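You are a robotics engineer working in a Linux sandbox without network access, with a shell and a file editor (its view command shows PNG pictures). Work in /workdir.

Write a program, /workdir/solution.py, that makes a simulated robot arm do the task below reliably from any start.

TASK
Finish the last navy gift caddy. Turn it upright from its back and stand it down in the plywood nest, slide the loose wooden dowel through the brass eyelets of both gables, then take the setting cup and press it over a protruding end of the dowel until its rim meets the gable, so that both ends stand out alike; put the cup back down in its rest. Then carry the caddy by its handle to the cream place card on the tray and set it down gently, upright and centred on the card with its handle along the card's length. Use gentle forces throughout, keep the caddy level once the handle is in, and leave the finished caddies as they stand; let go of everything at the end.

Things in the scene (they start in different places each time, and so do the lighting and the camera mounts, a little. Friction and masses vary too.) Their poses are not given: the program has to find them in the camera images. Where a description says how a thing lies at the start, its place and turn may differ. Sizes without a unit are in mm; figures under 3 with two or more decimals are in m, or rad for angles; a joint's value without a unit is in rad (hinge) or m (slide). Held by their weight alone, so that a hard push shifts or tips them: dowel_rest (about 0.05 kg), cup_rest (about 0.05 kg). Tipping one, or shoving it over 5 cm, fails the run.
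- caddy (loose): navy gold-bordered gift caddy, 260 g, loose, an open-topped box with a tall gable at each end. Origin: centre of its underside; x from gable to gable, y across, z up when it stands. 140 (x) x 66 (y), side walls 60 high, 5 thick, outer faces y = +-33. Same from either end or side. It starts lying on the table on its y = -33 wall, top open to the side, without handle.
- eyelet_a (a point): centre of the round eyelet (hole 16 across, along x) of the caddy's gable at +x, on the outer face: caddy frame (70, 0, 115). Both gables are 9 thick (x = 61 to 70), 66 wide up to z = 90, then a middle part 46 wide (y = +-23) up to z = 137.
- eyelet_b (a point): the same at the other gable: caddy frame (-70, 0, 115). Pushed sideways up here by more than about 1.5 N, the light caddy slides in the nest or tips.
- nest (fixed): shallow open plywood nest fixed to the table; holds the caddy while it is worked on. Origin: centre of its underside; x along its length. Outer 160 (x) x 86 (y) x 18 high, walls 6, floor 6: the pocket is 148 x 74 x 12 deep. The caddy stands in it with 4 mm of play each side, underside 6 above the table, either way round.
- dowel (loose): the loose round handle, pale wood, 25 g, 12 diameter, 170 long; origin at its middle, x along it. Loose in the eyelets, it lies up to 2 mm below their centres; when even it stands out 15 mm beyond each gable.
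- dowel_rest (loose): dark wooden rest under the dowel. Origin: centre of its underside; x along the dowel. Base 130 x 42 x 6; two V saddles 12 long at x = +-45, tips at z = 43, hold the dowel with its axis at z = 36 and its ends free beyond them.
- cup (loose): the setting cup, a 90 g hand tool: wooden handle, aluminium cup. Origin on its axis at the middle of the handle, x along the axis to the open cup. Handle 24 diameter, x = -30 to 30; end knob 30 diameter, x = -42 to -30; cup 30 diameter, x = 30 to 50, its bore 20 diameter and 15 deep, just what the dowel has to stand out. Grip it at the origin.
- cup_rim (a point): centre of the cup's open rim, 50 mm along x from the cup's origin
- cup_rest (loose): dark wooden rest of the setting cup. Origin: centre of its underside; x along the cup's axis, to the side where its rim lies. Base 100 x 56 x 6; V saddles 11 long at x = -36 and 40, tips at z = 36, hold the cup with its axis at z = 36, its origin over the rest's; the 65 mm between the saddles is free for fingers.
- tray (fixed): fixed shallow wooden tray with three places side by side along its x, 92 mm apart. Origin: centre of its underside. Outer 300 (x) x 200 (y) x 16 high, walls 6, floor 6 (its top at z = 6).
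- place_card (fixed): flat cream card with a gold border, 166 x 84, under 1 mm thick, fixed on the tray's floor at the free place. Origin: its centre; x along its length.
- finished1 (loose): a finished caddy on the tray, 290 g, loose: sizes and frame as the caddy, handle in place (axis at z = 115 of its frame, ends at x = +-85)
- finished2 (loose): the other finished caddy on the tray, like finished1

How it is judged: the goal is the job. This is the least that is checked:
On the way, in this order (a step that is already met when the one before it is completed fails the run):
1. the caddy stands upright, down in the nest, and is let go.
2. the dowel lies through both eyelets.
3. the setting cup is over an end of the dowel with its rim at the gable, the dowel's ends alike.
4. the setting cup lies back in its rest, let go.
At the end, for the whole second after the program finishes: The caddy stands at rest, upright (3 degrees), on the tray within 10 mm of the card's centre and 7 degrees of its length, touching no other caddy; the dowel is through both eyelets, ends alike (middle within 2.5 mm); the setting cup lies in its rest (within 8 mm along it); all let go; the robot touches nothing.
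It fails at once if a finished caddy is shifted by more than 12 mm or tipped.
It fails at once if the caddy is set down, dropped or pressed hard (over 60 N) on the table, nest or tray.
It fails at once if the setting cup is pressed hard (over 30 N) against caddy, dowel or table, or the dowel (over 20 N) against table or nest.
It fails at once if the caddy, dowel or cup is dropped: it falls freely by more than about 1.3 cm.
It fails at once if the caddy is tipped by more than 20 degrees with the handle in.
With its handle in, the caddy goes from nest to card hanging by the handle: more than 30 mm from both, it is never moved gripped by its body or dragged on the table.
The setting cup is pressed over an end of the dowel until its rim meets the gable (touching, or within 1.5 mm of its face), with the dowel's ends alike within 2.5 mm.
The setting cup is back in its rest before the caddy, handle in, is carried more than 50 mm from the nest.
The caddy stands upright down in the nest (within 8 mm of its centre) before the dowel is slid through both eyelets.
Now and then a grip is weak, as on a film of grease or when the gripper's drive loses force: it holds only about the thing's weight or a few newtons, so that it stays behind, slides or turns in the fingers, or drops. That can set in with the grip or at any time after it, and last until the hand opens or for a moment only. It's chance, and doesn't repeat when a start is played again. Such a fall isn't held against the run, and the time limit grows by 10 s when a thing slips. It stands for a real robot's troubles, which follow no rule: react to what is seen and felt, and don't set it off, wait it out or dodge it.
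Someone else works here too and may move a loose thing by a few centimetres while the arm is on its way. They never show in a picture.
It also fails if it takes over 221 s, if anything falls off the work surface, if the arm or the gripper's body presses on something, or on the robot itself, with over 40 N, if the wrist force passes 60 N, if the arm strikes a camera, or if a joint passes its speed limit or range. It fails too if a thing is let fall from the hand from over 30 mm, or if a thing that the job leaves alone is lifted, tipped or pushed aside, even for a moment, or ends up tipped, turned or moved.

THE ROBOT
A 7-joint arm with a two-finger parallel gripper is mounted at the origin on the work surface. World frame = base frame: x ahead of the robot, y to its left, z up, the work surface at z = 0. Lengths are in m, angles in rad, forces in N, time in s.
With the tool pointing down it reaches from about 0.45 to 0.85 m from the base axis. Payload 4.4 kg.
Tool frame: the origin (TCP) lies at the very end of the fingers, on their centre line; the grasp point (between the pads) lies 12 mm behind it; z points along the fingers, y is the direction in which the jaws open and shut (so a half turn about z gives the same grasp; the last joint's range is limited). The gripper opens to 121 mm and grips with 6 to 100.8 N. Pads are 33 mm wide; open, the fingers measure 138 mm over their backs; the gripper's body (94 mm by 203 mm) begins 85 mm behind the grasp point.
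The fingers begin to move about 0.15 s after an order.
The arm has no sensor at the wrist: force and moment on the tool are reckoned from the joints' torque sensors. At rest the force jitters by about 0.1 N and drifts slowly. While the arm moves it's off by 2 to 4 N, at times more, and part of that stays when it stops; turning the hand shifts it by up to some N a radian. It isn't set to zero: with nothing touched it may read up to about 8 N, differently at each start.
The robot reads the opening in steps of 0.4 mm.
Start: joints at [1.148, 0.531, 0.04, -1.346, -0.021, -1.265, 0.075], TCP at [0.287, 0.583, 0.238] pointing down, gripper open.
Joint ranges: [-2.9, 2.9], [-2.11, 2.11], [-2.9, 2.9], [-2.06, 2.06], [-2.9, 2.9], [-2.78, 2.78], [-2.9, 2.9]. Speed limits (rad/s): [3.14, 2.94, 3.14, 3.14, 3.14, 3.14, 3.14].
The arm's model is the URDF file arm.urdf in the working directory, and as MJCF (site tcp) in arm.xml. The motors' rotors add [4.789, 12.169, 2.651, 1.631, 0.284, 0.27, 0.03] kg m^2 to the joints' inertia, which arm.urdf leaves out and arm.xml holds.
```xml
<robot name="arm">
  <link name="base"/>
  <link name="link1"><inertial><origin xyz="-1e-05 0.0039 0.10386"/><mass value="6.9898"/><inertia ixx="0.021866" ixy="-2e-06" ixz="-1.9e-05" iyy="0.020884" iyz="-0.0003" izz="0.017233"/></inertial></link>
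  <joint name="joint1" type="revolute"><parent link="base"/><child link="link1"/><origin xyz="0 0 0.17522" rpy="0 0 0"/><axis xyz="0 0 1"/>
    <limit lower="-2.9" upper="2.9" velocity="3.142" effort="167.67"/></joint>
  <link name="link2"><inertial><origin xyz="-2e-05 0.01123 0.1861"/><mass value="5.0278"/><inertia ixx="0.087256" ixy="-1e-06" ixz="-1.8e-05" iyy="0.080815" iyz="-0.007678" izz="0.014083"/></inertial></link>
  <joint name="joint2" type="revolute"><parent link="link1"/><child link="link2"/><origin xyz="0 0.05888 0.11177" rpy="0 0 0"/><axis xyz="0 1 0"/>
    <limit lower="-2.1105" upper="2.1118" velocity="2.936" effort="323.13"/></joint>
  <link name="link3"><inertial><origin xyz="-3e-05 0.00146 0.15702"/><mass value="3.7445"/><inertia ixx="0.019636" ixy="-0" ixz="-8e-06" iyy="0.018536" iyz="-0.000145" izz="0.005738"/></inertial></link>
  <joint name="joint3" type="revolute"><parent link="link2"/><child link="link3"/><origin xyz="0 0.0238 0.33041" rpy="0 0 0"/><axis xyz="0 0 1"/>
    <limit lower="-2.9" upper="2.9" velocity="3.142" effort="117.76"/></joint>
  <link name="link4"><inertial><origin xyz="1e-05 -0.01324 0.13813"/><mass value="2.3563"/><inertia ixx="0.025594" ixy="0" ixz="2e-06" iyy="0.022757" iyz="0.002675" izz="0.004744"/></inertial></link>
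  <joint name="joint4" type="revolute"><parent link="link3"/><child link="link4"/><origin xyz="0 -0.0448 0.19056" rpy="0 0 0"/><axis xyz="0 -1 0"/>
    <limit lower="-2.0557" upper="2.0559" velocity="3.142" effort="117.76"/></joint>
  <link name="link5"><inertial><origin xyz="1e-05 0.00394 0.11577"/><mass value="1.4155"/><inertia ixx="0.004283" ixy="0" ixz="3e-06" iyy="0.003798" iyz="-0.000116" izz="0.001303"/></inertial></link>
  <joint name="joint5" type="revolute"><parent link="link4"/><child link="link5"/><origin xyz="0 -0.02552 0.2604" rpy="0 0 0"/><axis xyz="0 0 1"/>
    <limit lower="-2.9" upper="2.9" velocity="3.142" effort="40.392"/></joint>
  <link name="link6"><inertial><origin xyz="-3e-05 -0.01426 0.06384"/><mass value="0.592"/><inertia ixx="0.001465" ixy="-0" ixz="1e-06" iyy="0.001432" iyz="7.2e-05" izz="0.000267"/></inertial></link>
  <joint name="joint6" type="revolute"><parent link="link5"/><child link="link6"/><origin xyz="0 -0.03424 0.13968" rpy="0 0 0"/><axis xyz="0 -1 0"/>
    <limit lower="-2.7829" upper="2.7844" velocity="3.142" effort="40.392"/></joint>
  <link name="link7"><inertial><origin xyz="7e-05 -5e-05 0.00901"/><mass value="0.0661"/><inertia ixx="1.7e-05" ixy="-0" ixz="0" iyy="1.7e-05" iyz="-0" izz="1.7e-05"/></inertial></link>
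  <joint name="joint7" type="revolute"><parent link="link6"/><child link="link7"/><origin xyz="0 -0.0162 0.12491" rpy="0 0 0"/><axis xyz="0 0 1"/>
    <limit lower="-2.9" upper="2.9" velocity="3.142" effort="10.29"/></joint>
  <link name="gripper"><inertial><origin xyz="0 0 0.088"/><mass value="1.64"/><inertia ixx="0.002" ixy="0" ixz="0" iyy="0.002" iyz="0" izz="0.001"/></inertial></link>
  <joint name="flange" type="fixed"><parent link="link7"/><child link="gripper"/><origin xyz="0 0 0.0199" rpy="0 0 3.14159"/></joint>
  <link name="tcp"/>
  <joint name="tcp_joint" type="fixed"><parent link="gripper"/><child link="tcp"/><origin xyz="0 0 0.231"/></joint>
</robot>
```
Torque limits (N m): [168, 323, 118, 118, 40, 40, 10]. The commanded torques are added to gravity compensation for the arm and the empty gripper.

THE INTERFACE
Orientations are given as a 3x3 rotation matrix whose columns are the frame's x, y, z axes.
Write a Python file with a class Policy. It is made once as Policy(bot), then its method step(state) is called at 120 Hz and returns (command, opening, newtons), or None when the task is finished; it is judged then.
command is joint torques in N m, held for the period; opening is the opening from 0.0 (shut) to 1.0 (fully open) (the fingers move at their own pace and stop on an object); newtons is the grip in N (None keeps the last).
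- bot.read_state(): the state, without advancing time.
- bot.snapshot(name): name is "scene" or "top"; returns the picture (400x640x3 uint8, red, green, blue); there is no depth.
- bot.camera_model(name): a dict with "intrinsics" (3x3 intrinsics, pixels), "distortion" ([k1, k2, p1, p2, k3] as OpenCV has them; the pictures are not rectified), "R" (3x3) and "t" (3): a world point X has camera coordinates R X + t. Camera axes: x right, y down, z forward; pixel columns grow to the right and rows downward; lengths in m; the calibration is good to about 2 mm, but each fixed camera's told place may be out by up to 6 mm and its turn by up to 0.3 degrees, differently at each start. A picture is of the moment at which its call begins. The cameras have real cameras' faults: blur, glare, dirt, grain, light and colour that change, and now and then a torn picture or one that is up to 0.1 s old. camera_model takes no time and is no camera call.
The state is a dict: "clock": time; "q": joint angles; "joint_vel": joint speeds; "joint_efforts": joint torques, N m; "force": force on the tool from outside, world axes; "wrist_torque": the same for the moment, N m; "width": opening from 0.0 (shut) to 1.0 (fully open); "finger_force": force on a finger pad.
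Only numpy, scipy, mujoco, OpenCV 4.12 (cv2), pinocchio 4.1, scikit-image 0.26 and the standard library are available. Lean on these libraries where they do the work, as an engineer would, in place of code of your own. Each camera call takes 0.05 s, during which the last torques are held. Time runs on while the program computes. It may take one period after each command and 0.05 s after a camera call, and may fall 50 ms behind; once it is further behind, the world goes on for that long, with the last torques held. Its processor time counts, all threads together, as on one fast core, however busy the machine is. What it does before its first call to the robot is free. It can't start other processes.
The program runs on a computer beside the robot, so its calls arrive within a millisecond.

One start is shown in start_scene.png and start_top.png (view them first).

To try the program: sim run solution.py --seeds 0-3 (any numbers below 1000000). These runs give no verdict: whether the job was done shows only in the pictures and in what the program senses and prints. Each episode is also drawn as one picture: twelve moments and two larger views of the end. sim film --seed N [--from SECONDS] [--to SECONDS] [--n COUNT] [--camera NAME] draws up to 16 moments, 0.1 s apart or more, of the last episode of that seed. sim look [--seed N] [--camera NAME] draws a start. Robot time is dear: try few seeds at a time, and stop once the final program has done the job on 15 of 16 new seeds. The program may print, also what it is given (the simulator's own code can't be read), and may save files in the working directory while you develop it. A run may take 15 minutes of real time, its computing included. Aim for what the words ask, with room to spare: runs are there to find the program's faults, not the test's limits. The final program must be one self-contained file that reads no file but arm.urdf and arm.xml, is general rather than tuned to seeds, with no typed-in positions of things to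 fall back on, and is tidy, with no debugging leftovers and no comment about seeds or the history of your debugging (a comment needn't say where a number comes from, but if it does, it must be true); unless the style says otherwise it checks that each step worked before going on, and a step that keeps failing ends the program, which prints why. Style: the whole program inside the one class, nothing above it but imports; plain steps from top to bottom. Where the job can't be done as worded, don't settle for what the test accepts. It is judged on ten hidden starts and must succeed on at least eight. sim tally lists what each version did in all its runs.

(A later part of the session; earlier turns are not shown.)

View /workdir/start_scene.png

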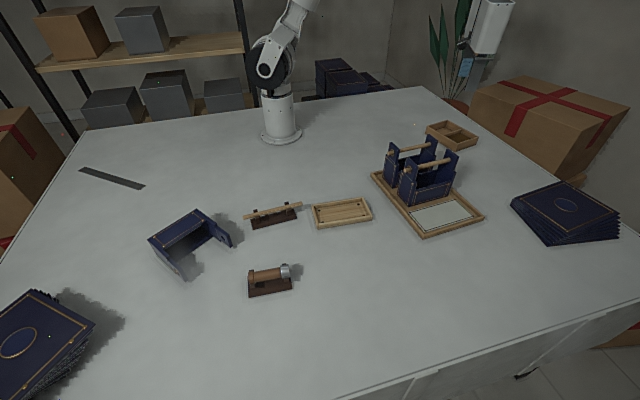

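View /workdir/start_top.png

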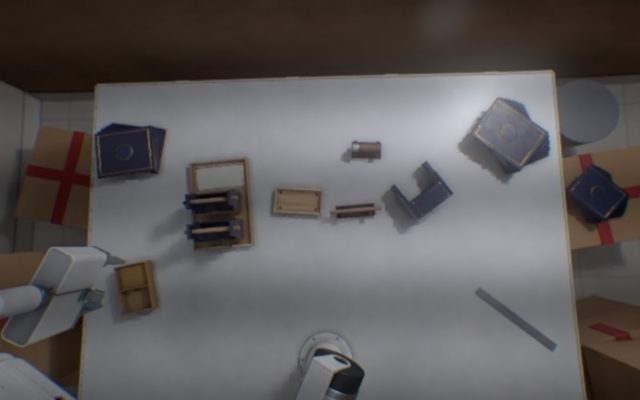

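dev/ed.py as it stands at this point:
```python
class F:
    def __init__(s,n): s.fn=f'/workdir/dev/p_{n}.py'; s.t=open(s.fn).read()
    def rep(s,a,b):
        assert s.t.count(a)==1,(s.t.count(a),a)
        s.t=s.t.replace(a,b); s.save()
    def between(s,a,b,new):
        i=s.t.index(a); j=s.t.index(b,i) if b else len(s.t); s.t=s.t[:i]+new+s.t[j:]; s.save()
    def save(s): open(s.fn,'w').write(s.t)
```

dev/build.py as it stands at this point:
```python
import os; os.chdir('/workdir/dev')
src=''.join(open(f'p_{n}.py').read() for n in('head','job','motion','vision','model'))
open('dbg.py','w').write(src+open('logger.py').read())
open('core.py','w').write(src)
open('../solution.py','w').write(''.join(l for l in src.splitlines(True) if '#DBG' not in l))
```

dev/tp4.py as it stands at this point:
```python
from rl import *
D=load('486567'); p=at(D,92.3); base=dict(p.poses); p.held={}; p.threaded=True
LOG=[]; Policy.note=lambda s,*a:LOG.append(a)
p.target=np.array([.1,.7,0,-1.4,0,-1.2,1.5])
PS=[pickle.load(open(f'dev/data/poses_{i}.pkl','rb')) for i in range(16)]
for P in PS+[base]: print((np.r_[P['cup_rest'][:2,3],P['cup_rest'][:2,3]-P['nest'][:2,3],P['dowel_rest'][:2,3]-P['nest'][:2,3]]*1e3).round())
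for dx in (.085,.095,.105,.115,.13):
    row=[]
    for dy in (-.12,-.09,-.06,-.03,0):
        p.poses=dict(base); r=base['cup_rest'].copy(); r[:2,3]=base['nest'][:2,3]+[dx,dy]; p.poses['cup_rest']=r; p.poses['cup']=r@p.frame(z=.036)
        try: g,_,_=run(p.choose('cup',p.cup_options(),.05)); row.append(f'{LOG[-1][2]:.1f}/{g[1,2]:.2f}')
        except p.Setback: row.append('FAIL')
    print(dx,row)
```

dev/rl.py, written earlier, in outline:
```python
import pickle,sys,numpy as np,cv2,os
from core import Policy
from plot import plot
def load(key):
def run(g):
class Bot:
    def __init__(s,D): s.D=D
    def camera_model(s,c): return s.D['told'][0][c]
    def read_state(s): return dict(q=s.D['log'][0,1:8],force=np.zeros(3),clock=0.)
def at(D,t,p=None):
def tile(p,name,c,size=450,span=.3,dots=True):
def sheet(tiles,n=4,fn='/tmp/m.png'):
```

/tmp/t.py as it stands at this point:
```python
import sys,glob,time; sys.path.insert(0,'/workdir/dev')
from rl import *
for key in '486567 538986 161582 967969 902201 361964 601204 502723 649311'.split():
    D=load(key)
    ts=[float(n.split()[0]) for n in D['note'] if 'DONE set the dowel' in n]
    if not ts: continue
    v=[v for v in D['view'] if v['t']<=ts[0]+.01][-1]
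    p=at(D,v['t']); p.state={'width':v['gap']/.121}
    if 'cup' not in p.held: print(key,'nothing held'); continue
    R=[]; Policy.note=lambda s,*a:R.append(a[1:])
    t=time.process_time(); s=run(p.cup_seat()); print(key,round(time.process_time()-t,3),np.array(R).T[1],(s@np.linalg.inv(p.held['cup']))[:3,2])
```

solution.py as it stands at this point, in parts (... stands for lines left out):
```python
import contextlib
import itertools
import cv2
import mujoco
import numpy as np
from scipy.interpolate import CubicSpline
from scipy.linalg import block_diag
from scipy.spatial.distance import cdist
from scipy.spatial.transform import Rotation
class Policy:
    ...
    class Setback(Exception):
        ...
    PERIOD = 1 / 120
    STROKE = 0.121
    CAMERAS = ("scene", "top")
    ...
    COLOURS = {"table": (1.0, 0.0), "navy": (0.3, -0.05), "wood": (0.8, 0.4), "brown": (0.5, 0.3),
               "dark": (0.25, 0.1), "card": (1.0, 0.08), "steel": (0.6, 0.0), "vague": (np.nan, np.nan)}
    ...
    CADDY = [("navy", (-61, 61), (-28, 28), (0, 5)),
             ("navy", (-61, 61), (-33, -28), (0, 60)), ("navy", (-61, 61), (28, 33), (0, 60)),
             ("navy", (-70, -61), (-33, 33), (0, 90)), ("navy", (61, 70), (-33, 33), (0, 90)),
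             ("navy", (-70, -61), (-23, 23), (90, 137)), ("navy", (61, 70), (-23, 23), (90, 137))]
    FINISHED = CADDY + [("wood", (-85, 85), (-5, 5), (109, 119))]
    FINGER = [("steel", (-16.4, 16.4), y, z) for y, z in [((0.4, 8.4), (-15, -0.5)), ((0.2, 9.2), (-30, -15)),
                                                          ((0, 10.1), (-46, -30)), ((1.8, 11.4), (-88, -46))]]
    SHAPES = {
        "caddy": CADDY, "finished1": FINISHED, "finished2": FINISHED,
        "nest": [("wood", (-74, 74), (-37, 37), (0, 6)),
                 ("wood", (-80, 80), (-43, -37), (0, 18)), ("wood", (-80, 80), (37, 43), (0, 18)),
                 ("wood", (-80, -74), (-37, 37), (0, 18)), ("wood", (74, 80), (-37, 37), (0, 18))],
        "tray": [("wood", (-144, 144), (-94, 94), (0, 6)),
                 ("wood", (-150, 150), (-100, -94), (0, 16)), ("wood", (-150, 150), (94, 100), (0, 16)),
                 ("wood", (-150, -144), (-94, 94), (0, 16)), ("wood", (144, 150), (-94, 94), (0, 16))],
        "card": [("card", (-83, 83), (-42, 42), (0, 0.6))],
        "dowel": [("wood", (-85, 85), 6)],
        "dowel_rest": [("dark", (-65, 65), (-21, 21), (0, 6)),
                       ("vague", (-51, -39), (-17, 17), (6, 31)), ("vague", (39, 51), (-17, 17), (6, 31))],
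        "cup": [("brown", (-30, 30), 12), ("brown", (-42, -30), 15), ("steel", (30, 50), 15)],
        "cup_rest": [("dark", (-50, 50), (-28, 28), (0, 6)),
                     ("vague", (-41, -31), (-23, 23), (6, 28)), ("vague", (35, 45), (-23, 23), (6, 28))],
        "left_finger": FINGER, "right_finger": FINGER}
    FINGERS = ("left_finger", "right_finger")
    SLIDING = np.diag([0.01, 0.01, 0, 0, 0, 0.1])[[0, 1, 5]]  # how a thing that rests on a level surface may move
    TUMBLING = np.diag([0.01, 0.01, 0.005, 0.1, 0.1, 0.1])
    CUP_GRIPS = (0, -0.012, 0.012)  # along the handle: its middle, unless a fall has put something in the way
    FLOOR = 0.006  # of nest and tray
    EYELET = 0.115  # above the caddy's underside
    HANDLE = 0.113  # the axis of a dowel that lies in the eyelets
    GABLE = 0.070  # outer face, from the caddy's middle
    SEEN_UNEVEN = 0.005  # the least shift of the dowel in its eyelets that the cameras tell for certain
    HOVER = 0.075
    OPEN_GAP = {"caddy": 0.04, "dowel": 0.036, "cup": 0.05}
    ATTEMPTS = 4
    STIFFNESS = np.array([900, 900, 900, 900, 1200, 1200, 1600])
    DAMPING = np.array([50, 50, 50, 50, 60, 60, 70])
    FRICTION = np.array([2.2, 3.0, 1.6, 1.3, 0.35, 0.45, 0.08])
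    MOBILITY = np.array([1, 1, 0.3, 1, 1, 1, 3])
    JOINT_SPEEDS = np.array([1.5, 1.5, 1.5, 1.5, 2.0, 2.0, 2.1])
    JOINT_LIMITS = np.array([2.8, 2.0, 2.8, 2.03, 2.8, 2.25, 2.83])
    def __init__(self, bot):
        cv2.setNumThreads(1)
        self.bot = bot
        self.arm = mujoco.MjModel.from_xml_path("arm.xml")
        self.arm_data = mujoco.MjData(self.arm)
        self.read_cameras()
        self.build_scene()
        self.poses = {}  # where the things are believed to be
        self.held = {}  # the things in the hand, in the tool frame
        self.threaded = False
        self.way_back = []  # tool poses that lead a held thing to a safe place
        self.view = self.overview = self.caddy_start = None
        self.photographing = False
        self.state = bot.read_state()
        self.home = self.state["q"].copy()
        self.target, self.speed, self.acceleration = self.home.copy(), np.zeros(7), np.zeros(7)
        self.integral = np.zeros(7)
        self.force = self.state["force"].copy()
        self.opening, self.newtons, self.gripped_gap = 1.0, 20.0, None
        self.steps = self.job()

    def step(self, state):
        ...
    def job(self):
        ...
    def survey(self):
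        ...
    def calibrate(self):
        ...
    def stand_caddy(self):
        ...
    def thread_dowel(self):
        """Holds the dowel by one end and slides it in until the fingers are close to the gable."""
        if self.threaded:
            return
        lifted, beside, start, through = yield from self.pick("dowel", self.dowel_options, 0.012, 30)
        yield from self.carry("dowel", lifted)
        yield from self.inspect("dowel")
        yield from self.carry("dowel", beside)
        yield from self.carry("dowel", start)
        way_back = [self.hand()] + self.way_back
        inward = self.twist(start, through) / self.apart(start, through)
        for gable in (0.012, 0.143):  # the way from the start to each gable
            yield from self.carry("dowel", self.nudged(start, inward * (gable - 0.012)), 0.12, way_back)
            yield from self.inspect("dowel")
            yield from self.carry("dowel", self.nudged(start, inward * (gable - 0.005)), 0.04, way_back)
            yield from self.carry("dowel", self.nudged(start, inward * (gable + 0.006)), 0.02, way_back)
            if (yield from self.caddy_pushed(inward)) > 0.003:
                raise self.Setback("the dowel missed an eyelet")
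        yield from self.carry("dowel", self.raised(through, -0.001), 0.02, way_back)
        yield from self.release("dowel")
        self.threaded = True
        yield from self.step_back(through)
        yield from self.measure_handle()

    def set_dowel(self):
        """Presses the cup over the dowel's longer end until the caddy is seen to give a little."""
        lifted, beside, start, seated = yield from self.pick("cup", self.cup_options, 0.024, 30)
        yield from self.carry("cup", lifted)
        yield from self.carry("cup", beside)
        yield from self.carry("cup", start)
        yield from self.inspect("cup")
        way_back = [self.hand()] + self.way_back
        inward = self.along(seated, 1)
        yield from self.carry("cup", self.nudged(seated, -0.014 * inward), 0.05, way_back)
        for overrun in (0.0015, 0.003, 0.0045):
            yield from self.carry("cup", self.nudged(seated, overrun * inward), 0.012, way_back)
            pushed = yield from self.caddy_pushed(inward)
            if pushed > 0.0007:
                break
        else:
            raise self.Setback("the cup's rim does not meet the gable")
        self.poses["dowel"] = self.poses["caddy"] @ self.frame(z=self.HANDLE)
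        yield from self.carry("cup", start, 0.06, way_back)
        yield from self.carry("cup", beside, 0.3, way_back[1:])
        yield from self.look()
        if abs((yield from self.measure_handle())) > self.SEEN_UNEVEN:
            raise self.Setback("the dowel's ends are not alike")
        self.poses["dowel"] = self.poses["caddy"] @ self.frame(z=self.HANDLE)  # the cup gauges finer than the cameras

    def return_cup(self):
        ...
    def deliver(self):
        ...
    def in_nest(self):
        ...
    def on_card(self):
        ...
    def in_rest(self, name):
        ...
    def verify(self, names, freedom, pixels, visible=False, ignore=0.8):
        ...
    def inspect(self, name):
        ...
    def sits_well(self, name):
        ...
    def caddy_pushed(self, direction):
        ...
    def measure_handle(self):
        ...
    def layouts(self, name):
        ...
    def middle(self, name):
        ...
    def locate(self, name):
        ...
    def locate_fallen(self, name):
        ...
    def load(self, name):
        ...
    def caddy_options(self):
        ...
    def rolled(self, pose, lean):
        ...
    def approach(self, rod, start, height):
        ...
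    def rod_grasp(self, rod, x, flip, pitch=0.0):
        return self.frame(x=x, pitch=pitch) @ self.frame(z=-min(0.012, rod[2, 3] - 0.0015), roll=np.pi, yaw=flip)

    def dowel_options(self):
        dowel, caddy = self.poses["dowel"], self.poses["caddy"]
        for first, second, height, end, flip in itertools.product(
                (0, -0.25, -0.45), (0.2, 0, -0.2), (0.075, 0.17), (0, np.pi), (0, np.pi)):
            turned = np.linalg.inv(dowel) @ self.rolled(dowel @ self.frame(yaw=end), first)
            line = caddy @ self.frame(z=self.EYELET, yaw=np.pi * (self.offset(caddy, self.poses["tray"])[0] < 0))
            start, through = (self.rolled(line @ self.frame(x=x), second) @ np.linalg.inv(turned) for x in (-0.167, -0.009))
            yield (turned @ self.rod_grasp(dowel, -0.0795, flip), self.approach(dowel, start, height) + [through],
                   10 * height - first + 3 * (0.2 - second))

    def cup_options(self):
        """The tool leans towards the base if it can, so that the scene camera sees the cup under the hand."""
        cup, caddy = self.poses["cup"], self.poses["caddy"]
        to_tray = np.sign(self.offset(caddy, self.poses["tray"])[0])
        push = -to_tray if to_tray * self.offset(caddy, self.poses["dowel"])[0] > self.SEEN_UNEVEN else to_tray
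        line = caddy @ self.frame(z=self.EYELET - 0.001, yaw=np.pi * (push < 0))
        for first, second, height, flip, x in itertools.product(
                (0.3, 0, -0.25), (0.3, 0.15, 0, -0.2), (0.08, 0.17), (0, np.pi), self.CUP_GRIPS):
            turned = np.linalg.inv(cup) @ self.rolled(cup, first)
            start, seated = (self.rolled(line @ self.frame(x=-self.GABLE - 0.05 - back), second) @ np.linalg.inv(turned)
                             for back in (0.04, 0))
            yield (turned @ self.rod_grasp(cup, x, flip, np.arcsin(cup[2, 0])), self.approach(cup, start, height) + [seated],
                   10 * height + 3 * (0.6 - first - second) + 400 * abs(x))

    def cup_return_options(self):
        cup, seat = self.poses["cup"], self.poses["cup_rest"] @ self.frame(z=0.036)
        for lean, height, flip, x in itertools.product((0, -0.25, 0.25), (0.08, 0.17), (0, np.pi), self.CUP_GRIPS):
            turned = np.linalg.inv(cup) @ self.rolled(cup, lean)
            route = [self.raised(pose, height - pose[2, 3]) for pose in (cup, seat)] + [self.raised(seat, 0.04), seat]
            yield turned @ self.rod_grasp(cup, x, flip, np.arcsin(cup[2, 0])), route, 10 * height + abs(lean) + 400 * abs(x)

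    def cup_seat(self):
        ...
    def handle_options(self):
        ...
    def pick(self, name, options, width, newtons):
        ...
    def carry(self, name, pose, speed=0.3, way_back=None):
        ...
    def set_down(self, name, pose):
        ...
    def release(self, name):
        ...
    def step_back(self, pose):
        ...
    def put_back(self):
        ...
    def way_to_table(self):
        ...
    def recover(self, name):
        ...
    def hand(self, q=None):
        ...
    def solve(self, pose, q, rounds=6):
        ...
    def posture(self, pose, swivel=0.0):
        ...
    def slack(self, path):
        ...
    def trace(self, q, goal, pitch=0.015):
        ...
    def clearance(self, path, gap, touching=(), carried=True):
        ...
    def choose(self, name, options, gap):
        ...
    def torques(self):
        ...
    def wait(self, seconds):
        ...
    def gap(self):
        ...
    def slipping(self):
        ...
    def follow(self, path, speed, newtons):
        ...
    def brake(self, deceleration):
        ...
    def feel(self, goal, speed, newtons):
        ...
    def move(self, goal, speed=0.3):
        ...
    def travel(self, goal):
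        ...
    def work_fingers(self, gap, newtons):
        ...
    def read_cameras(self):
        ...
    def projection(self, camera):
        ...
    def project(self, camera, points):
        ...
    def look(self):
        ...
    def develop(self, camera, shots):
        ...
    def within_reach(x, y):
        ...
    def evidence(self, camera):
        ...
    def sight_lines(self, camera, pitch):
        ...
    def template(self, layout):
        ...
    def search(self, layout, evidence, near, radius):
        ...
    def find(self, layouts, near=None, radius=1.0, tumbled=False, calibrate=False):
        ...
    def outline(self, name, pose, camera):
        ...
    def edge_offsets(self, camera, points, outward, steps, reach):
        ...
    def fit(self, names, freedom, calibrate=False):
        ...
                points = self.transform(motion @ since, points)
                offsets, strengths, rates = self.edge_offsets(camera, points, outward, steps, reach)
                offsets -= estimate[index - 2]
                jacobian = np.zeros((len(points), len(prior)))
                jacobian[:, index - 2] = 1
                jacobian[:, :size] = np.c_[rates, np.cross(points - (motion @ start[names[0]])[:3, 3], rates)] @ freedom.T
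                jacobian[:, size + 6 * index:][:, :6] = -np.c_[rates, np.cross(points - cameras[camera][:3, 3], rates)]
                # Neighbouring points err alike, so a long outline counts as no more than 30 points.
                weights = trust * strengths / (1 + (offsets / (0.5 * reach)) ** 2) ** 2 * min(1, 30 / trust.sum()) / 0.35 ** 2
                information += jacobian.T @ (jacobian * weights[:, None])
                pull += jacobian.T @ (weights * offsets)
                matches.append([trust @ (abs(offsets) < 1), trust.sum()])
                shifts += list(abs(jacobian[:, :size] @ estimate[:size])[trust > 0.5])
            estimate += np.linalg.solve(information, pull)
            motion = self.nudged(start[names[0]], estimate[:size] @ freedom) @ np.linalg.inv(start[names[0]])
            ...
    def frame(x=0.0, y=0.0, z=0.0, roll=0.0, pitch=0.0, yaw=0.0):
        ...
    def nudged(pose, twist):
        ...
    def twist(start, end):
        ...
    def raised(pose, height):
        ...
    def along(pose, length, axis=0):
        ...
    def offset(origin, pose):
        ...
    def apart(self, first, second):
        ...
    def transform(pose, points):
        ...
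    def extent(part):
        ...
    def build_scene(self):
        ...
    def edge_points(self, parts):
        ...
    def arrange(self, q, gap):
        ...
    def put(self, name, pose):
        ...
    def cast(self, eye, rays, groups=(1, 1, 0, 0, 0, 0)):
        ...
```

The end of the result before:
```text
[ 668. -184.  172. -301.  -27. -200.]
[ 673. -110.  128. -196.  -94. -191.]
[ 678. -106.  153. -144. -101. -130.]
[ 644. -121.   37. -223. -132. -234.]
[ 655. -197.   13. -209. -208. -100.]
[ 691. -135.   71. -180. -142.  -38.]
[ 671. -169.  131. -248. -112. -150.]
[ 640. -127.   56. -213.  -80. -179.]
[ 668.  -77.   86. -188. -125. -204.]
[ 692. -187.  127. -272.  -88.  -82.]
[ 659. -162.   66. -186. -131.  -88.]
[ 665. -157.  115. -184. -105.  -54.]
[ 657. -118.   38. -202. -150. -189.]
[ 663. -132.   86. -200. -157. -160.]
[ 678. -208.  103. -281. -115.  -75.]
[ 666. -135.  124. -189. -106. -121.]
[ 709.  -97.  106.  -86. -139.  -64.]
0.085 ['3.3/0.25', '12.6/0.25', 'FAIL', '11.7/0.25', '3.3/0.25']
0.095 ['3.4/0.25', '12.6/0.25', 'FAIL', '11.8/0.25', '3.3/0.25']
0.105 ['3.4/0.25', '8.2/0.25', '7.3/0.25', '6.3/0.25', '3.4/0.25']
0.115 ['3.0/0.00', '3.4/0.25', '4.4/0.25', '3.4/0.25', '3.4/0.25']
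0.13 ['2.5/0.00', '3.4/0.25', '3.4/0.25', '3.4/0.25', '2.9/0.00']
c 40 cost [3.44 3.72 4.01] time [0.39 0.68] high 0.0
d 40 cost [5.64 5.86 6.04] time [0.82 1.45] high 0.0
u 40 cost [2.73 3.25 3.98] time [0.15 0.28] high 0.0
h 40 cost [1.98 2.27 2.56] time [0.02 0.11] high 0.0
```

```bash
cd /workdir/dev && python - <<'E'
from ed import F
j=F('job')
j.rep("(0.3, 0, -0.25), (0.3, 0.15, 0, -0.2), (0.08, 0.17)","(0.3, 0, -0.25, -0.42), (0.3, 0.15, 0, -0.2), (0.08, 0.17)")
j.rep("itertools.product((0, -0.25, 0.25), (0.08, 0.17)","itertools.product((0, -0.25, 0.25, -0.42), (0.08, 0.17)")
E
cd ..; python dev/build.py; cd dev; python tp4.py | tail -5; cd ..; awk 'length>120{print FNR": "$0}' solution.py
```

```text
0.085 ['3.3/0.25', '5.2/0.41', '5.2/0.41', '5.2/0.41', '3.3/0.25']
0.095 ['3.4/0.25', '5.3/0.41', '5.2/0.41', '5.2/0.41', '3.3/0.25']
0.105 ['3.4/0.25', '5.3/0.41', '7.3/0.25', '6.3/0.25', '3.4/0.25']
0.115 ['3.0/0.00', '3.4/0.25', '4.4/0.25', '3.4/0.25', '3.4/0.25']
0.13 ['2.5/0.00', '3.4/0.25', '3.4/0.25', '3.4/0.25', '2.9/0.00']
284:         return rod[:3, 0] @ rest[:3, 0] > 0.99 and max(across, height) < 0.004 and along < (0.005 if name == "cup" else 0.03)
338:             standing = [self.frame(z=self.FLOOR), self.frame(), self.frame(z=0.011, roll=0.2), self.frame(z=0.01, pitch=0.09)]
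415:             start, through = (self.rolled(line @ self.frame(x=x), second) @ np.linalg.inv(turned) for x in (-0.167, -0.009))
430:             yield (turned @ self.rod_grasp(cup, x, flip, np.arcsin(cup[2, 0])), self.approach(cup, start, height) + [seated],
435:         for lean, height, flip, x in itertools.product((0, -0.25, 0.25, -0.42), (0.08, 0.17), (0, np.pi), self.CUP_GRIPS):
438:             yield turned @ self.rod_grasp(cup, x, flip, np.arcsin(cup[2, 0])), route, 10 * height + abs(lean) + 400 * abs(x)
449:                 room = min(self.clearance(across, self.gap()), self.clearance(down, self.OPEN_GAP["cup"], carried=False))
524:         q = self.posture(self.frame(yaw=bearing + (0.7 if bearing < -0.35 else -0.5)) @ self.frame(x=0.55, z=0.2, roll=np.pi))
667:         options = [(cost + abs(swivel), swivel, grasp, route) for grasp, route, cost in options for swivel in (0, -0.7, 0.7)]
876:         """Per pixel, from -1 to 1: is there something dark (navy, dark wood), or warm (light wood), not in the model?"""
880:         for score, explained in [((0.56 - brightness - warmth.clip(-1, 0) - 0.5 * warmth.clip(0)) / 0.2, known[:, 0] < 0.4),
927:             plane = np.array([[0, cell, xs[0] - rim * cell], [cell, 0, ys[0] - rim * cell], [0, 0, layer * level], [0, 0, 1]])
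1016:         """How many pixels outward of each point its edge is seen, whether it is, and the pixels' rate with the point."""
1060:                 outlines = {camera: [np.concatenate(rows) for rows in zip(*(self.outline(name, motion @ start[name], camera)
1073:                 jacobian[:, :size] = np.c_[rates, np.cross(points - (motion @ start[names[0]])[:3, 3], rates)] @ freedom.T
1076:                 weights = trust * strengths / (1 + (offsets / (0.5 * reach)) ** 2) ** 2 * min(1, 30 / trust.sum()) / 0.35 ** 2
```

```bash
cd /workdir/dev && python - <<'E'
from ed import F
j=F('job')
j.rep('''        return rod[:3, 0] @ rest[:3, 0] > 0.99 and max(across, height) < 0.004 and along < (0.005 if name == "cup" else 0.03)''',
'''        play = 0.005 if name == "cup" else 0.03
        return rod[:3, 0] @ rest[:3, 0] > 0.99 and max(across, height) < 0.004 and along < play''')
j.rep('''self.frame(), self.frame(z=0.011, roll=0.2), self.frame(z=0.01, pitch=0.09)]''','''self.frame(),
                        self.frame(z=0.011, roll=0.2), self.frame(z=0.01, pitch=0.09)]''')
j.rep('''@ np.linalg.inv(turned) for x in (-0.167, -0.009))''','''@ np.linalg.inv(turned)
                              for x in (-0.167, -0.009))''')
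j.rep('''            yield (turned @ self.rod_grasp(cup, x, flip, np.arcsin(cup[2, 0])), self.approach(cup, start, height) + [seated],
                   10 * height + 3 * (0.6 - first - second) + 400 * abs(x))''','''            yield (turned @ self.rod_grasp(cup, x, flip, np.arcsin(cup[2, 0])),
                   self.approach(cup, start, height) + [seated],
                   10 * height + 3 * (0.6 - first - second) + 400 * abs(x))''')
j.rep('''itertools.product((0, -0.25, 0.25, -0.42), (0.08, 0.17)''','''itertools.product(
                (0, -0.25, 0.25, -0.42), (0.08, 0.17)''')
j.rep('''            yield turned @ self.rod_grasp(cup, x, flip, np.arcsin(cup[2, 0])), route, 10 * height + abs(lean) + 400 * abs(x)''',
'''            yield (turned @ self.rod_grasp(cup, x, flip, np.arcsin(cup[2, 0])), route,
                   10 * height + abs(lean) + 400 * abs(x))''')
j.rep('''self.gap()), self.clearance(down,''','''self.gap()),
                           self.clearance(down,''')
import glob
def anyrep(a,b):
    for n in ('job','motion','vision','model'):
        f=F(n)
        if a in f.t: f.rep(a,b); return
    raise SystemExit(a)
anyrep('''        q = self.posture(self.frame(yaw=bearing + (0.7 if bearing < -0.35 else -0.5)) @ self.frame(x=0.55, z=0.2, roll=np.pi))''',
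'''        aside = self.frame(yaw=bearing + (0.7 if bearing < -0.35 else -0.5))
        q = self.posture(aside @ self.frame(x=0.55, z=0.2, roll=np.pi))''')
anyrep('''grasp, route) for grasp, route, cost in options for swivel''','''grasp, route)
                   for grasp, route, cost in options for swivel''')
anyrep('''is there something dark (navy, dark wood), or warm (light wood), not in the model?''','''does it show something dark, or something warm, that is not in the model?''')
anyrep('''        maps = []
        for score, explained in [((0.56 - brightness - warmth.clip(-1, 0) - 0.5 * warmth.clip(0)) / 0.2, known[:, 0] < 0.4),
                                 ((warmth - 0.13) / 0.1, known[:, 1] > 0.2)]:''','''        dark = (0.56 - brightness - warmth.clip(-1, 0) - 0.5 * warmth.clip(0)) / 0.2
        maps = []
        for score, explained in [(dark, known[:, 0] < 0.4), ((warmth - 0.13) / 0.1, known[:, 1] > 0.2)]:''')
anyrep('''ys[0] - rim * cell], [0, 0, layer * level]''','''ys[0] - rim * cell],
                              [0, 0, layer * level]''')
anyrep('''How many pixels outward of each point its edge is seen, whether it is, and the pixels' rate with the point.''','''How many pixels outward of each point its edge is seen, how strongly, and its pixels per metre moved.''')
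anyrep('''                outlines = {camera: [np.concatenate(rows) for rows in zip(*(self.outline(name, motion @ start[name], camera)
                                                                       for name in names))] for camera in cameras}
''','''                outlines = {}
                for camera in cameras:
                    each = [self.outline(name, motion @ start[name], camera) for name in names]
                    outlines[camera] = [np.concatenate(rows) for rows in zip(*each)]
''')
anyrep('''                jacobian[:, :size] = np.c_[rates, np.cross(points - (motion @ start[names[0]])[:3, 3], rates)] @ freedom.T''',
'''                levers = points - (motion @ start[names[0]])[:3, 3]
                jacobian[:, :size] = np.c_[rates, np.cross(levers, rates)] @ freedom.T''')
anyrep('''                # Neighbouring points err alike, so a long outline counts as no more than 30 points.
                weights = trust * strengths / (1 + (offsets / (0.5 * reach)) ** 2) ** 2 * min(1, 30 / trust.sum()) / 0.35 ** 2''',
'''                weights = trust * strengths / (1 + (offsets / (0.5 * reach)) ** 2) ** 2 / 0.35 ** 2
                # Neighbouring points err alike, so a long outline counts as no more than 30 points.
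                weights *= min(1, 30 / trust.sum())''')
E
cd ..; python dev/build.py; awk 'length>120{print FNR": "$0}' solution.py; python -c "import solution"; sim run solution.py --seeds 105,108,109,110,111
```

```text
seed 105: ran (101.92 s)
  peaks (forces smoothed over 0.04 s; joint_speed as a share of its limit): {'wrist_N': 4.77, 'joint_speed': 0.65}; upsets: ['caddy was moved 29 mm at 14.2 s']
  printed:
    100.6 s: the finished caddy stands on the card.
seed 108: ran (129.52 s, 0.05 s of it while the program computed)
  peaks (forces smoothed over 0.04 s; joint_speed as a share of its limit): {'wrist_N': 5.8, 'joint_speed': 0.65}; upsets: ['caddy was moved 27 mm at 12.1 s']
  printed:
    51.9 s: trying to slide the dowel through the eyelets, but the dowel slipped in the fingers.
    103.6 s: trying to carry the caddy to the card, but the caddy slipped in the fingers.
    128.2 s: the finished caddy stands on the card.
seed 109: ran (87.8 s, 0.05 s of it while the program computed)
  peaks (forces smoothed over 0.04 s; joint_speed as a share of its limit): {'wrist_N': 6.93, 'joint_speed': 0.66}
  printed:
    86.5 s: the finished caddy stands on the card.
seed 110: ran (76.84 s, 0.16 s of it while the program computed)
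  peaks (forces smoothed over 0.04 s; joint_speed as a share of its limit): {'wrist_N': 9.67, 'joint_speed': 0.65}
  printed:
    50.2 s: trying to slide the dowel through the eyelets, but the hand met something on its way.
    64.8 s: trying to slide the dowel through the eyelets, but there is no clear way to move the dowel.
    70.2 s: trying to slide the dowel through the eyelets, but there is no clear way to move the dowel.
    75.5 s: trying to slide the dowel through the eyelets, but there is no clear way to move the dowel.
    Stopped: could not slide the dowel through the eyelets in 4 attempts.
seed 111: ran (90.35 s)
  peaks (forces smoothed over 0.04 s; joint_speed as a share of its limit): {'wrist_N': 4.88, 'joint_speed': 0.66}
  printed:
    89.0 s: the finished caddy stands on the card.
seed 105 drawn, picture: /workdir/pics/film_62_105.png
seed 108 drawn, picture: /workdir/pics/film_62_108.png
seed 109 drawn, picture: /workdir/pics/film_62_109.png
seed 110 drawn, picture: /workdir/pics/film_62_110.png
seed 111 drawn, picture: /workdir/pics/film_62_111.png
5 run
```

```bash
cd /workdir && sim film --seed 110 --from 40 --to 60 --n 16 --camera scene; cp pics/film_62_110.png /tmp/f110.png; sim run dev/dbg.py --seeds 110
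```

View /workdir/pics/film_62_110.png

```text
picture: /workdir/pics/part_5_110.png
seed 110: ran (93.58 s, 0.05 s of it while the program computed)
  peaks (forces smoothed over 0.04 s; joint_speed as a share of its limit): {'wrist_N': 4.73, 'joint_speed': 0.65}
  printed:
    KEY 411740
    92.3 s: the finished caddy stands on the card.
seed 110 drawn, picture: /workdir/pics/film_63_110.png
1 run
```

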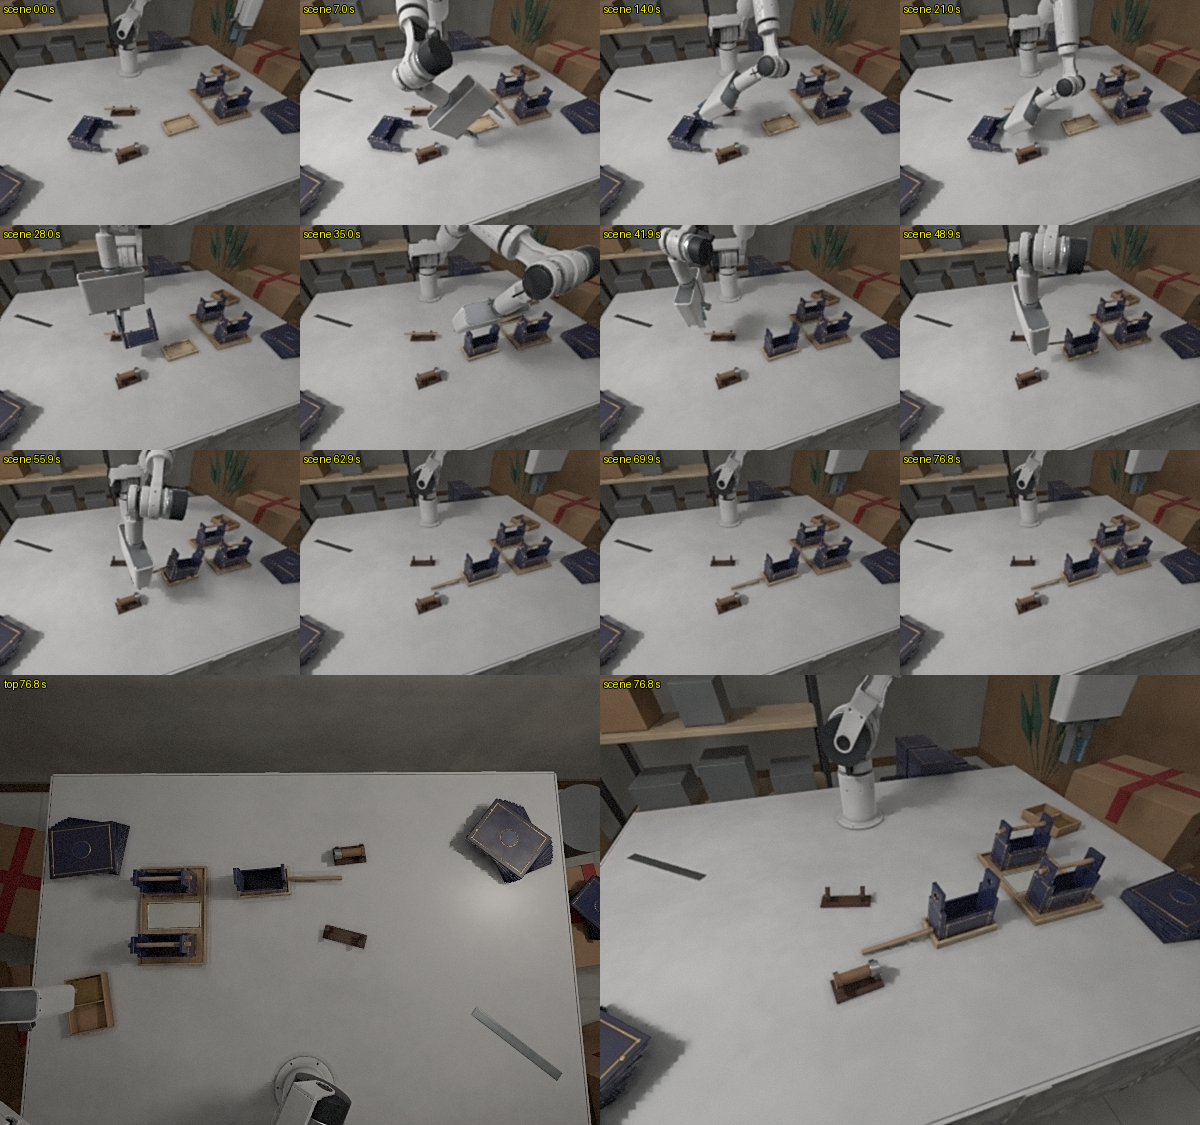

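View /workdir/pics/part_5_110.png

```bash
cd /workdir && T=38 python dev/rl.py 411740 | head -30; python dev/rl.py 411740 dowel 44 56 0.3
```

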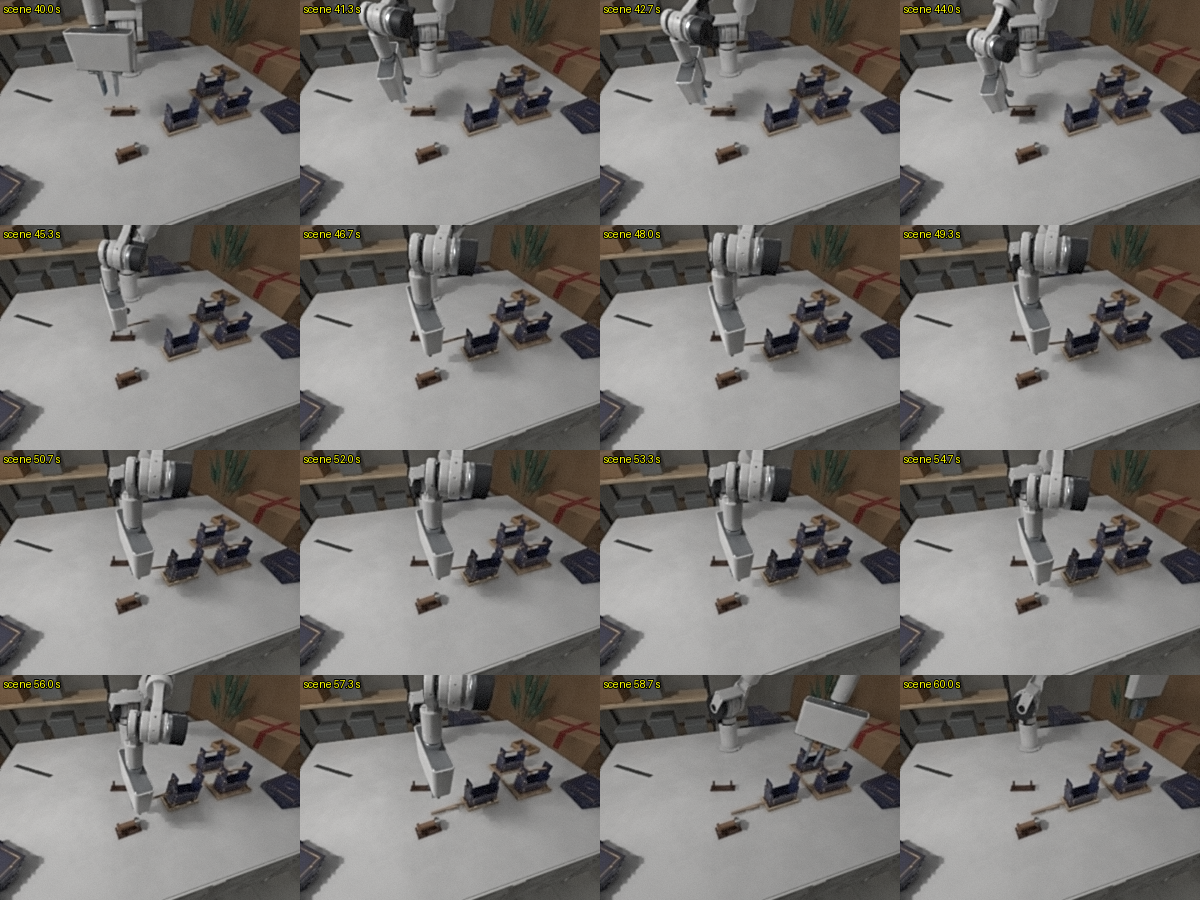

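```text
38.1 fit caddy 3 0.977 0.208 127 [-0.3  -0.71 -0.   -0.    0.    0.67]
38.1 DONE stand the caddy in the nest
40.1 plan dowel 5.970 [ 0.02  0.72 -0.61 -1.69  0.36 -1.12  1.11] [[-0.0, 0.247, -0.969], [-0.079, 0.003, -0.012]]
42.1 fit dowel_rest 3 0.990 0.071 103 [-0.13  0.25  0.    0.    0.    1.47]
42.1 fit dowel_rest 3 0.549 0.152 102 [0.09 0.56 0.   0.   0.   2.39]
42.2 fit dowel_rest 3 0.544 1.202 114 [-3.67  0.02  0.    0.    0.    6.73]
42.2 find ['dowel_rest', 'dowel'] [((0.99), 0.51), ((0.55), 0.44), ((0.54), 0.44)]
42.2 fit dowel 1 0.985 0.043 65 [-0.1 -0.   0.   0.   0.   0. ]
42.2 moved dowel True 0.363
43.7 gap 11.212 29.999
44.6 fit dowel 3 0.976 0.205 82 [-0.63 -0.01  0.04  0.   13.31  3.4 ]
47.6 fit dowel 3 0.958 0.177 48 [-1.2  -0.04  0.15  0.   -5.8  -1.48]
49.6 fit caddy 2 0.988 0.142 97 [ 0.58  0.    0.18 -0.   -2.54  0.  ]
49.6 pushed -0.292
52.0 fit dowel 3 1.000 0.184 19 [ 0.56  0.02 -0.06 -0.   -0.2  -0.05]
54.0 fit caddy 2 0.959 0.113 33 [ 0.42  0.    0.15 -0.   -2.15 -0.  ]
54.0 pushed -0.170
58.0 fit caddy 3 0.962 0.224 271 [-0.28 -0.72 -0.   -0.    0.    0.21]
58.1 fit dowel 1 0.945 0.202 151 [-1.43  0.   -0.    0.    0.    0.  ]
58.1 handle 9.000 7.575
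58.1 DONE slide the dowel through the eyelets
58.3 plan cup 2.210 [-0.21  0.6   0.01 -1.66  0.15 -0.6   1.15] [[-0.0, -0.296, -0.955], [-0.0, -0.004, -0.011]]
60.0 fit cup_rest 3 0.898 0.044 88 [-0.01  0.09  0.    0.    0.   -1.12]
60.0 fit cup_rest 3 0.207 1.023 87 [-0.75  2.87  0.    0.    0.   27.41]
60.1 fit cup_rest 3 0.273 0.682 77 [ 0.23  0.78  0.    0.    0.   26.21]
60.1 find ['cup_rest', 'cup'] [((0.9), 0.48), ((0.21), 0.36), ((0.27), 0.34)]
60.1 moved cup True 0.142
61.5 gap 23.584 29.998
64.0 fit cup 3 1.000 0.179 40 [-0.31 -0.01 -0.04 -0.   12.03 -3.71]
68.0 fit caddy 2 0.983 0.463 61 [-1.45  0.   -0.03  0.    0.46 -0.  ]
```

```bash
cd /workdir && cat dev/logger.py; grep -n "def follow" -A26 dev/p_motion.py; grep -n "sits_well\|self.inspect" dev/p_*.py; grep -n "def sits_well" -A22 dev/p_job.py
```

```text


import pickle, time
_Base = Policy
class Policy(_Base):
    def __init__(s, bot):
        s.L=[]; s.V=[]; s.N=[]; s.shots={}
        _Base.__init__(s, bot)
        s.key='%06d'%(int(abs(bot.camera_model('top')['t'][0])*1e9)%1000000); s.told={c:bot.camera_model(c) for c in s.CAMERAS}
        s.fn=f'/workdir/dev/data/run_{s.key}.pkl'; s.f=open(s.fn,'wb'); pickle.dump(('told',s.told),s.f)
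        np.set_printoptions(precision=2,suppress=True,linewidth=200); print('KEY',s.key)
        import json; s.count={}; s.win=None; s.inj=json.load(open('/workdir/dev/inject.json')).get(s.key,[])
    def note(s,*a):
        t=f"{s.state['clock']:.1f} "+' '.join(f'{x:.3f}' if isinstance(x,float) else str(x) for x in a).replace('np.float64','')
        pickle.dump(('note',t),s.f)
        pass
    def develop(s,c,shots):
        s.shots[c]=cv2.imencode(".png",np.maximum(np.minimum(shots[0],shots[1]),np.minimum(np.maximum(shots[0],shots[1]),shots[2])),[cv2.IMWRITE_PNG_COMPRESSION,1])[1]
        if c=='top': pickle.dump(('view',dict(t=s.state['clock'],q=s.view['q'],gap=s.view['gap'],im=dict(s.shots),poses=dict(s.poses),held=dict(s.held),cams=dict(s.camera_poses))),s.f)
        return _Base.develop(s,c,shots)
    def carry(s,name,*a,**k):
        tag=name if not(name=='caddy' and s.threaded) else 'handle'
        s.count[tag]=s.count.get(tag,0)+1
        for i in s.inj:
            if i[0]==tag and i[1]==s.count[tag]: s.win=(s.state['clock']+i[2],s.state['clock']+i[2]+i[3],i[4],i[5]); print('INJECT',i,round(s.win[0],1))
        yield from _Base.carry(s,name,*a,**k)
    def step(s,st):
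        w=s.win
        if w and w[3] and w[0]<st['clock']<w[1]+.4 and s.gripped_gap and st['width']*.121>.004: st=dict(st,finger_force=s.newtons,width=s.gripped_gap/.121)
        r=_Base.step(s,st)
        if w and r and w[0]<st['clock']<w[1] and s.held: r=(r[0],w[2]/121,r[2])
        s.L.append(np.r_[st['clock'],st['q'],s.target,st['force'],st['wrist_torque'],st['width'],st['finger_force'],s.opening])
        if len(s.L)>=30 or r is None: pickle.dump(('log',np.array(s.L)),s.f); s.L=[]; s.f.flush()
        return r
148:    def follow(self, path, speed, newtons):
149-        """Follows joint angles smoothly, the tool at up to a speed; stops and returns False on meeting a force."""
150-        distance, angle = np.linalg.norm(self.twist(self.hand(path[0]), self.hand(path[-1])).reshape(2, 3), axis=1)
151-        sweeps = np.linalg.norm(np.diff(path, axis=0) / self.JOINT_SPEEDS, axis=1)
152-        times = np.r_[0, np.cumsum(np.hypot(sweeps, distance / speed / len(sweeps)) + 1e-6)]
153-        duration = max(1.875 * times[-1], np.sqrt(5 * distance), np.sqrt(2 * sweeps.sum()), 0.35)
154-        spline = CubicSpline(times / times[-1], path)
155-        resting, limit = self.force.copy(), newtons + 10 * angle  # turning the hand shifts the force reading
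156-        for share in np.linspace(0, 1, round(duration / self.PERIOD) + 1):
157-            if self.slipping():
158-                yield from self.brake(4)
159-                raise self.Setback(f"the {next(iter(self.held))} slipped in the fingers")
160-            if max(np.linalg.norm(self.force - resting), np.linalg.norm(self.state["force"] - resting) - 4) > limit:
161-                yield from self.brake(12)
162-                return False
163-            along = share ** 3 * (10 - 15 * share + 6 * share ** 2)
164-            rate = 30 * (share * (1 - share)) ** 2 / duration
165-            gain = 60 * share * (1 - share) * (1 - 2 * share) / duration ** 2
166-            self.target, self.speed = spline(along), spline(along, 1) * rate
167-            self.acceleration = spline(along, 2) * rate ** 2 + spline(along, 1) * gain
168-            yield
169-        return True
170-
171-    def brake(self, deceleration):
172-        """Stops the arm without pushing on against what it may have met."""
173-        start = self.state["joint_vel"].copy()
174-        duration = abs(start).max() / deceleration
dev/p_job.py:66:            yield from self.inspect("caddy")
dev/p_job.py:69:            yield from self.inspect("caddy")
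dev/p_job.py:84:        yield from self.inspect("dowel")
dev/p_job.py:91:            yield from self.inspect("dowel")
dev/p_job.py:108:        yield from self.inspect("cup")
dev/p_job.py:153:            yield from self.inspect("caddy")
dev/p_job.py:195:        if not (yield from self.sits_well(name)):
dev/p_job.py:198:    def sits_well(self, name):
dev/p_job.py:448:                if level and stops and not (yield from self.sits_well(name)):
198:    def sits_well(self, name):
199-        """Whether a held thing looks as if it has neither slid nor turned between the pads."""
200-        yield from self.look()
201-        hand = self.hand()
202-        lever = (hand @ self.held[name])[:3, 3] - self.transform(hand, [0, 0, -0.012])
203-        turning = 0.04 * np.r_[np.cross(hand[:3, 1], lever), hand[:3, 1]]
204-        freedom = [self.along(hand, 0.003, 0), self.along(hand, 0.002, 2), turning]
205-        return (yield from self.verify(list(self.held), freedom, 2.5, ignore=0 if name == "dowel" else 0.8))
206-
207-    def caddy_pushed(self, direction):
208-        """How far the caddy's eyelets are seen to have given way in a direction."""
209-        yield from self.look()
210-        standing = self.poses["caddy"]
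211-        tipping = 0.01 * np.r_[0, 0, 0.07, np.cross([0, 0, 1], direction[:3])]
212-        yield from self.fit(["caddy"], [0.004 * direction, tipping])
213-        moved, self.poses["caddy"] = self.poses["caddy"], standing
214-        eyelets = [0, 0, self.EYELET]
215-        self.note("pushed", 1e3 * (self.transform(moved, eyelets) - self.transform(standing, eyelets)) @ direction[:3]) #DBG
216-        return (self.transform(moved, eyelets) - self.transform(standing, eyelets)) @ direction[:3]
217-
218-    def measure_handle(self):
219-        """Checks in the view that the dowel lies in the eyelets; returns how far its middle is off the caddy's."""
220-        believed = self.offset(self.poses["caddy"], self.poses["dowel"])[0]
```

```bash
cd /workdir/dev && python - <<'E'
from ed import F
j=F('job'); m=F('motion'); h=F('head')
j.rep('''0.02, way_back)
            if (yield from self.caddy_pushed(inward)) > 0.003:''','''0.02, way_back)
            yield from self.inspect("dowel")
            if (yield from self.caddy_pushed(inward)) > 0.003:''')
j.rep('''            pushed = yield from self.caddy_pushed(inward)
            if pushed > 0.0007:''','''            yield from self.look()
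            if (yield from self.caddy_pushed(inward)) > 0.0007:''')
j.rep('''        """How far the caddy's eyelets are seen to have given way in a direction."""
        yield from self.look()
''','''        """How far the view shows the caddy's eyelets to have given way in a direction."""
''')
j.rep('''        return self.frame(x=x, pitch=pitch) @ self.frame(z=-min(0.012, rod[2, 3] - 0.0015), roll=np.pi, yaw=flip)
''','''        """The tool's pose on a rod at x, with the fingertips as deep as the table allows."""
        grasp = self.frame(x=x, pitch=pitch)
        lowest = self.transform(rod @ grasp, [[-0.0165, 0, 0], [0.0165, 0, 0]])[:, 2].min()
        return grasp @ self.frame(z=-min(0.012, lowest - 0.0015), roll=np.pi, yaw=flip)
''')
j.rep('''            yield (turned @ self.rod_grasp(dowel, -0.0795, flip), self.approach(dowel, start, height) + [through],
                   10 * height - first + 3 * (0.2 - second))''','''            yield (turned @ self.rod_grasp(dowel @ turned, -0.0795, flip),
                   self.approach(dowel, start, height) + [through], 10 * height - first + 3 * (0.2 - second))''')
m.rep('''        resting, limit = self.force.copy(), newtons + 10 * angle  # turning the hand shifts the force reading
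''','''        limit = newtons + 10 * angle  # turning the hand shifts the force reading
        if not self.touching:
            self.free_force = self.force.copy()
        harmless = np.linspace(self.force, self.free_force, 8)  # easing a touch is no new touch
''')
m.rep('''            if max(np.linalg.norm(self.force - resting), np.linalg.norm(self.state["force"] - resting) - 4) > limit:
''','''            smooth, sudden = cdist([self.force, self.state["force"]], harmless).min(1)
            self.touching = max(smooth, sudden - 4) > limit
            if self.touching:
''')
h.rep('''        self.force = self.state["force"].copy()
''','''        self.force, self.free_force, self.touching = self.state["force"].copy(), None, False
''')
E
cd ..; python dev/build.py; cat > /tmp/t.py <<'E'
import sys,glob,time; sys.path.insert(0,'/workdir/dev')
from rl import *
for fn in sorted(glob.glob('dev/data/run_*.pkl')):
    key=fn[-10:-4]; D=load(key); end=[float(n.split()[0]) for n in D['note'] if 'DONE slide' in n]
    if not end: continue
    out=[]
    for t in [float(n.split()[0]) for n in D['note'] if ' pushed ' in n and float(n.split()[0])<end[0]][-2:]:
        p=at(D,t); R=[]; Policy.note=lambda s,*a:R.append(a); p.look=lambda:iter(())
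        if 'dowel' not in p.held: continue
        ok=run(p.sits_well('dowel')); out.append((ok,[round(float(x),2) for x in R[0][3:6]]))
    print(key,out)
D=load('411740'); p=at(D,41.9); p.held={}; p.poses['caddy']=at(D,49).poses['caddy']
Policy.note=lambda s,*a:print(*a)
n=p.poses['nest']; sg=np.sign(p.offset(n,p.poses['tray'])[0]); n=n@p.frame(yaw=np.pi*(sg<0))
for pose in (n@p.frame(x=-.157,z=.0155,pitch=-.11), n@p.frame(x=-.168,z=.006), n@p.frame(x=-.157,z=.0145,pitch=-.09)@p.frame(yaw=np.pi)):
    p.poses['dowel']=pose
    try: run(p.choose('dowel',p.dowel_options(),.036))
    except p.Setback as e: print(e)
E
python /tmp/t.py
```

```text
146909 [(np.True_, [0.94, 0.08, 74.0]), (np.True_, [0.94, 0.05, 47.0])]
161582 [(np.True_, [0.97, 0.1, 63.0]), (np.True_, [1.0, 0.02, 48.0])]
361964 [(np.True_, [0.97, 0.12, 91.0]), (np.True_, [0.98, 0.01, 63.0])]
389814 [(np.True_, [0.94, 0.11, 81.0]), (np.True_, [0.93, 0.45, 58.0])]
411740 [(np.True_, [0.86, 0.04, 35.0]), (True, [nan, nan, 9.0])]
486567 [(np.True_, [0.96, 0.08, 84.0]), (np.True_, [0.95, 0.07, 61.0])]
502723 [(np.True_, [0.93, 0.15, 59.0]), (np.True_, [1.0, 0.04, 43.0])]
505626 [(np.True_, [0.99, 0.09, 70.0]), (np.True_, [0.96, 0.28, 55.0])]
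527392 [(np.True_, [0.93, 0.17, 42.0]), (np.True_, [0.97, 0.02, 30.0])]
538986 [(np.True_, [0.93, 0.09, 93.0]), (np.True_, [0.96, 0.04, 74.0])]
601204 [(np.True_, [0.88, 0.15, 43.0]), (np.True_, [0.97, 0.03, 35.0])]
649311 [(np.True_, [0.92, 0.03, 36.0]), (True, [nan, nan, 0.0])]
902201 [(np.True_, [0.73, 0.31, 48.0]), (np.True_, [0.95, 0.17, 58.0])]
967969 [(np.True_, [0.94, 0.12, 62.0]), (np.True_, [0.96, 0.02, 56.0])]
plan dowel 9.87 [-0.2   0.66  0.02 -1.55  0.12 -0.96  1.24] [[-0.0, 0.0, -1.0], [-0.079, 0.0, -0.003]]
plan dowel 8.88 [-0.14  0.65 -0.   -1.59  0.   -0.9   1.35] [[0.0, 0.0, -1.0], [-0.08, 0.0, -0.005]]
plan dowel 9.87 [-0.18  0.66  0.02 -1.56  0.1  -0.95  1.26] [[-0.0, -0.0, -1.0], [0.079, -0.0, -0.004]]
```

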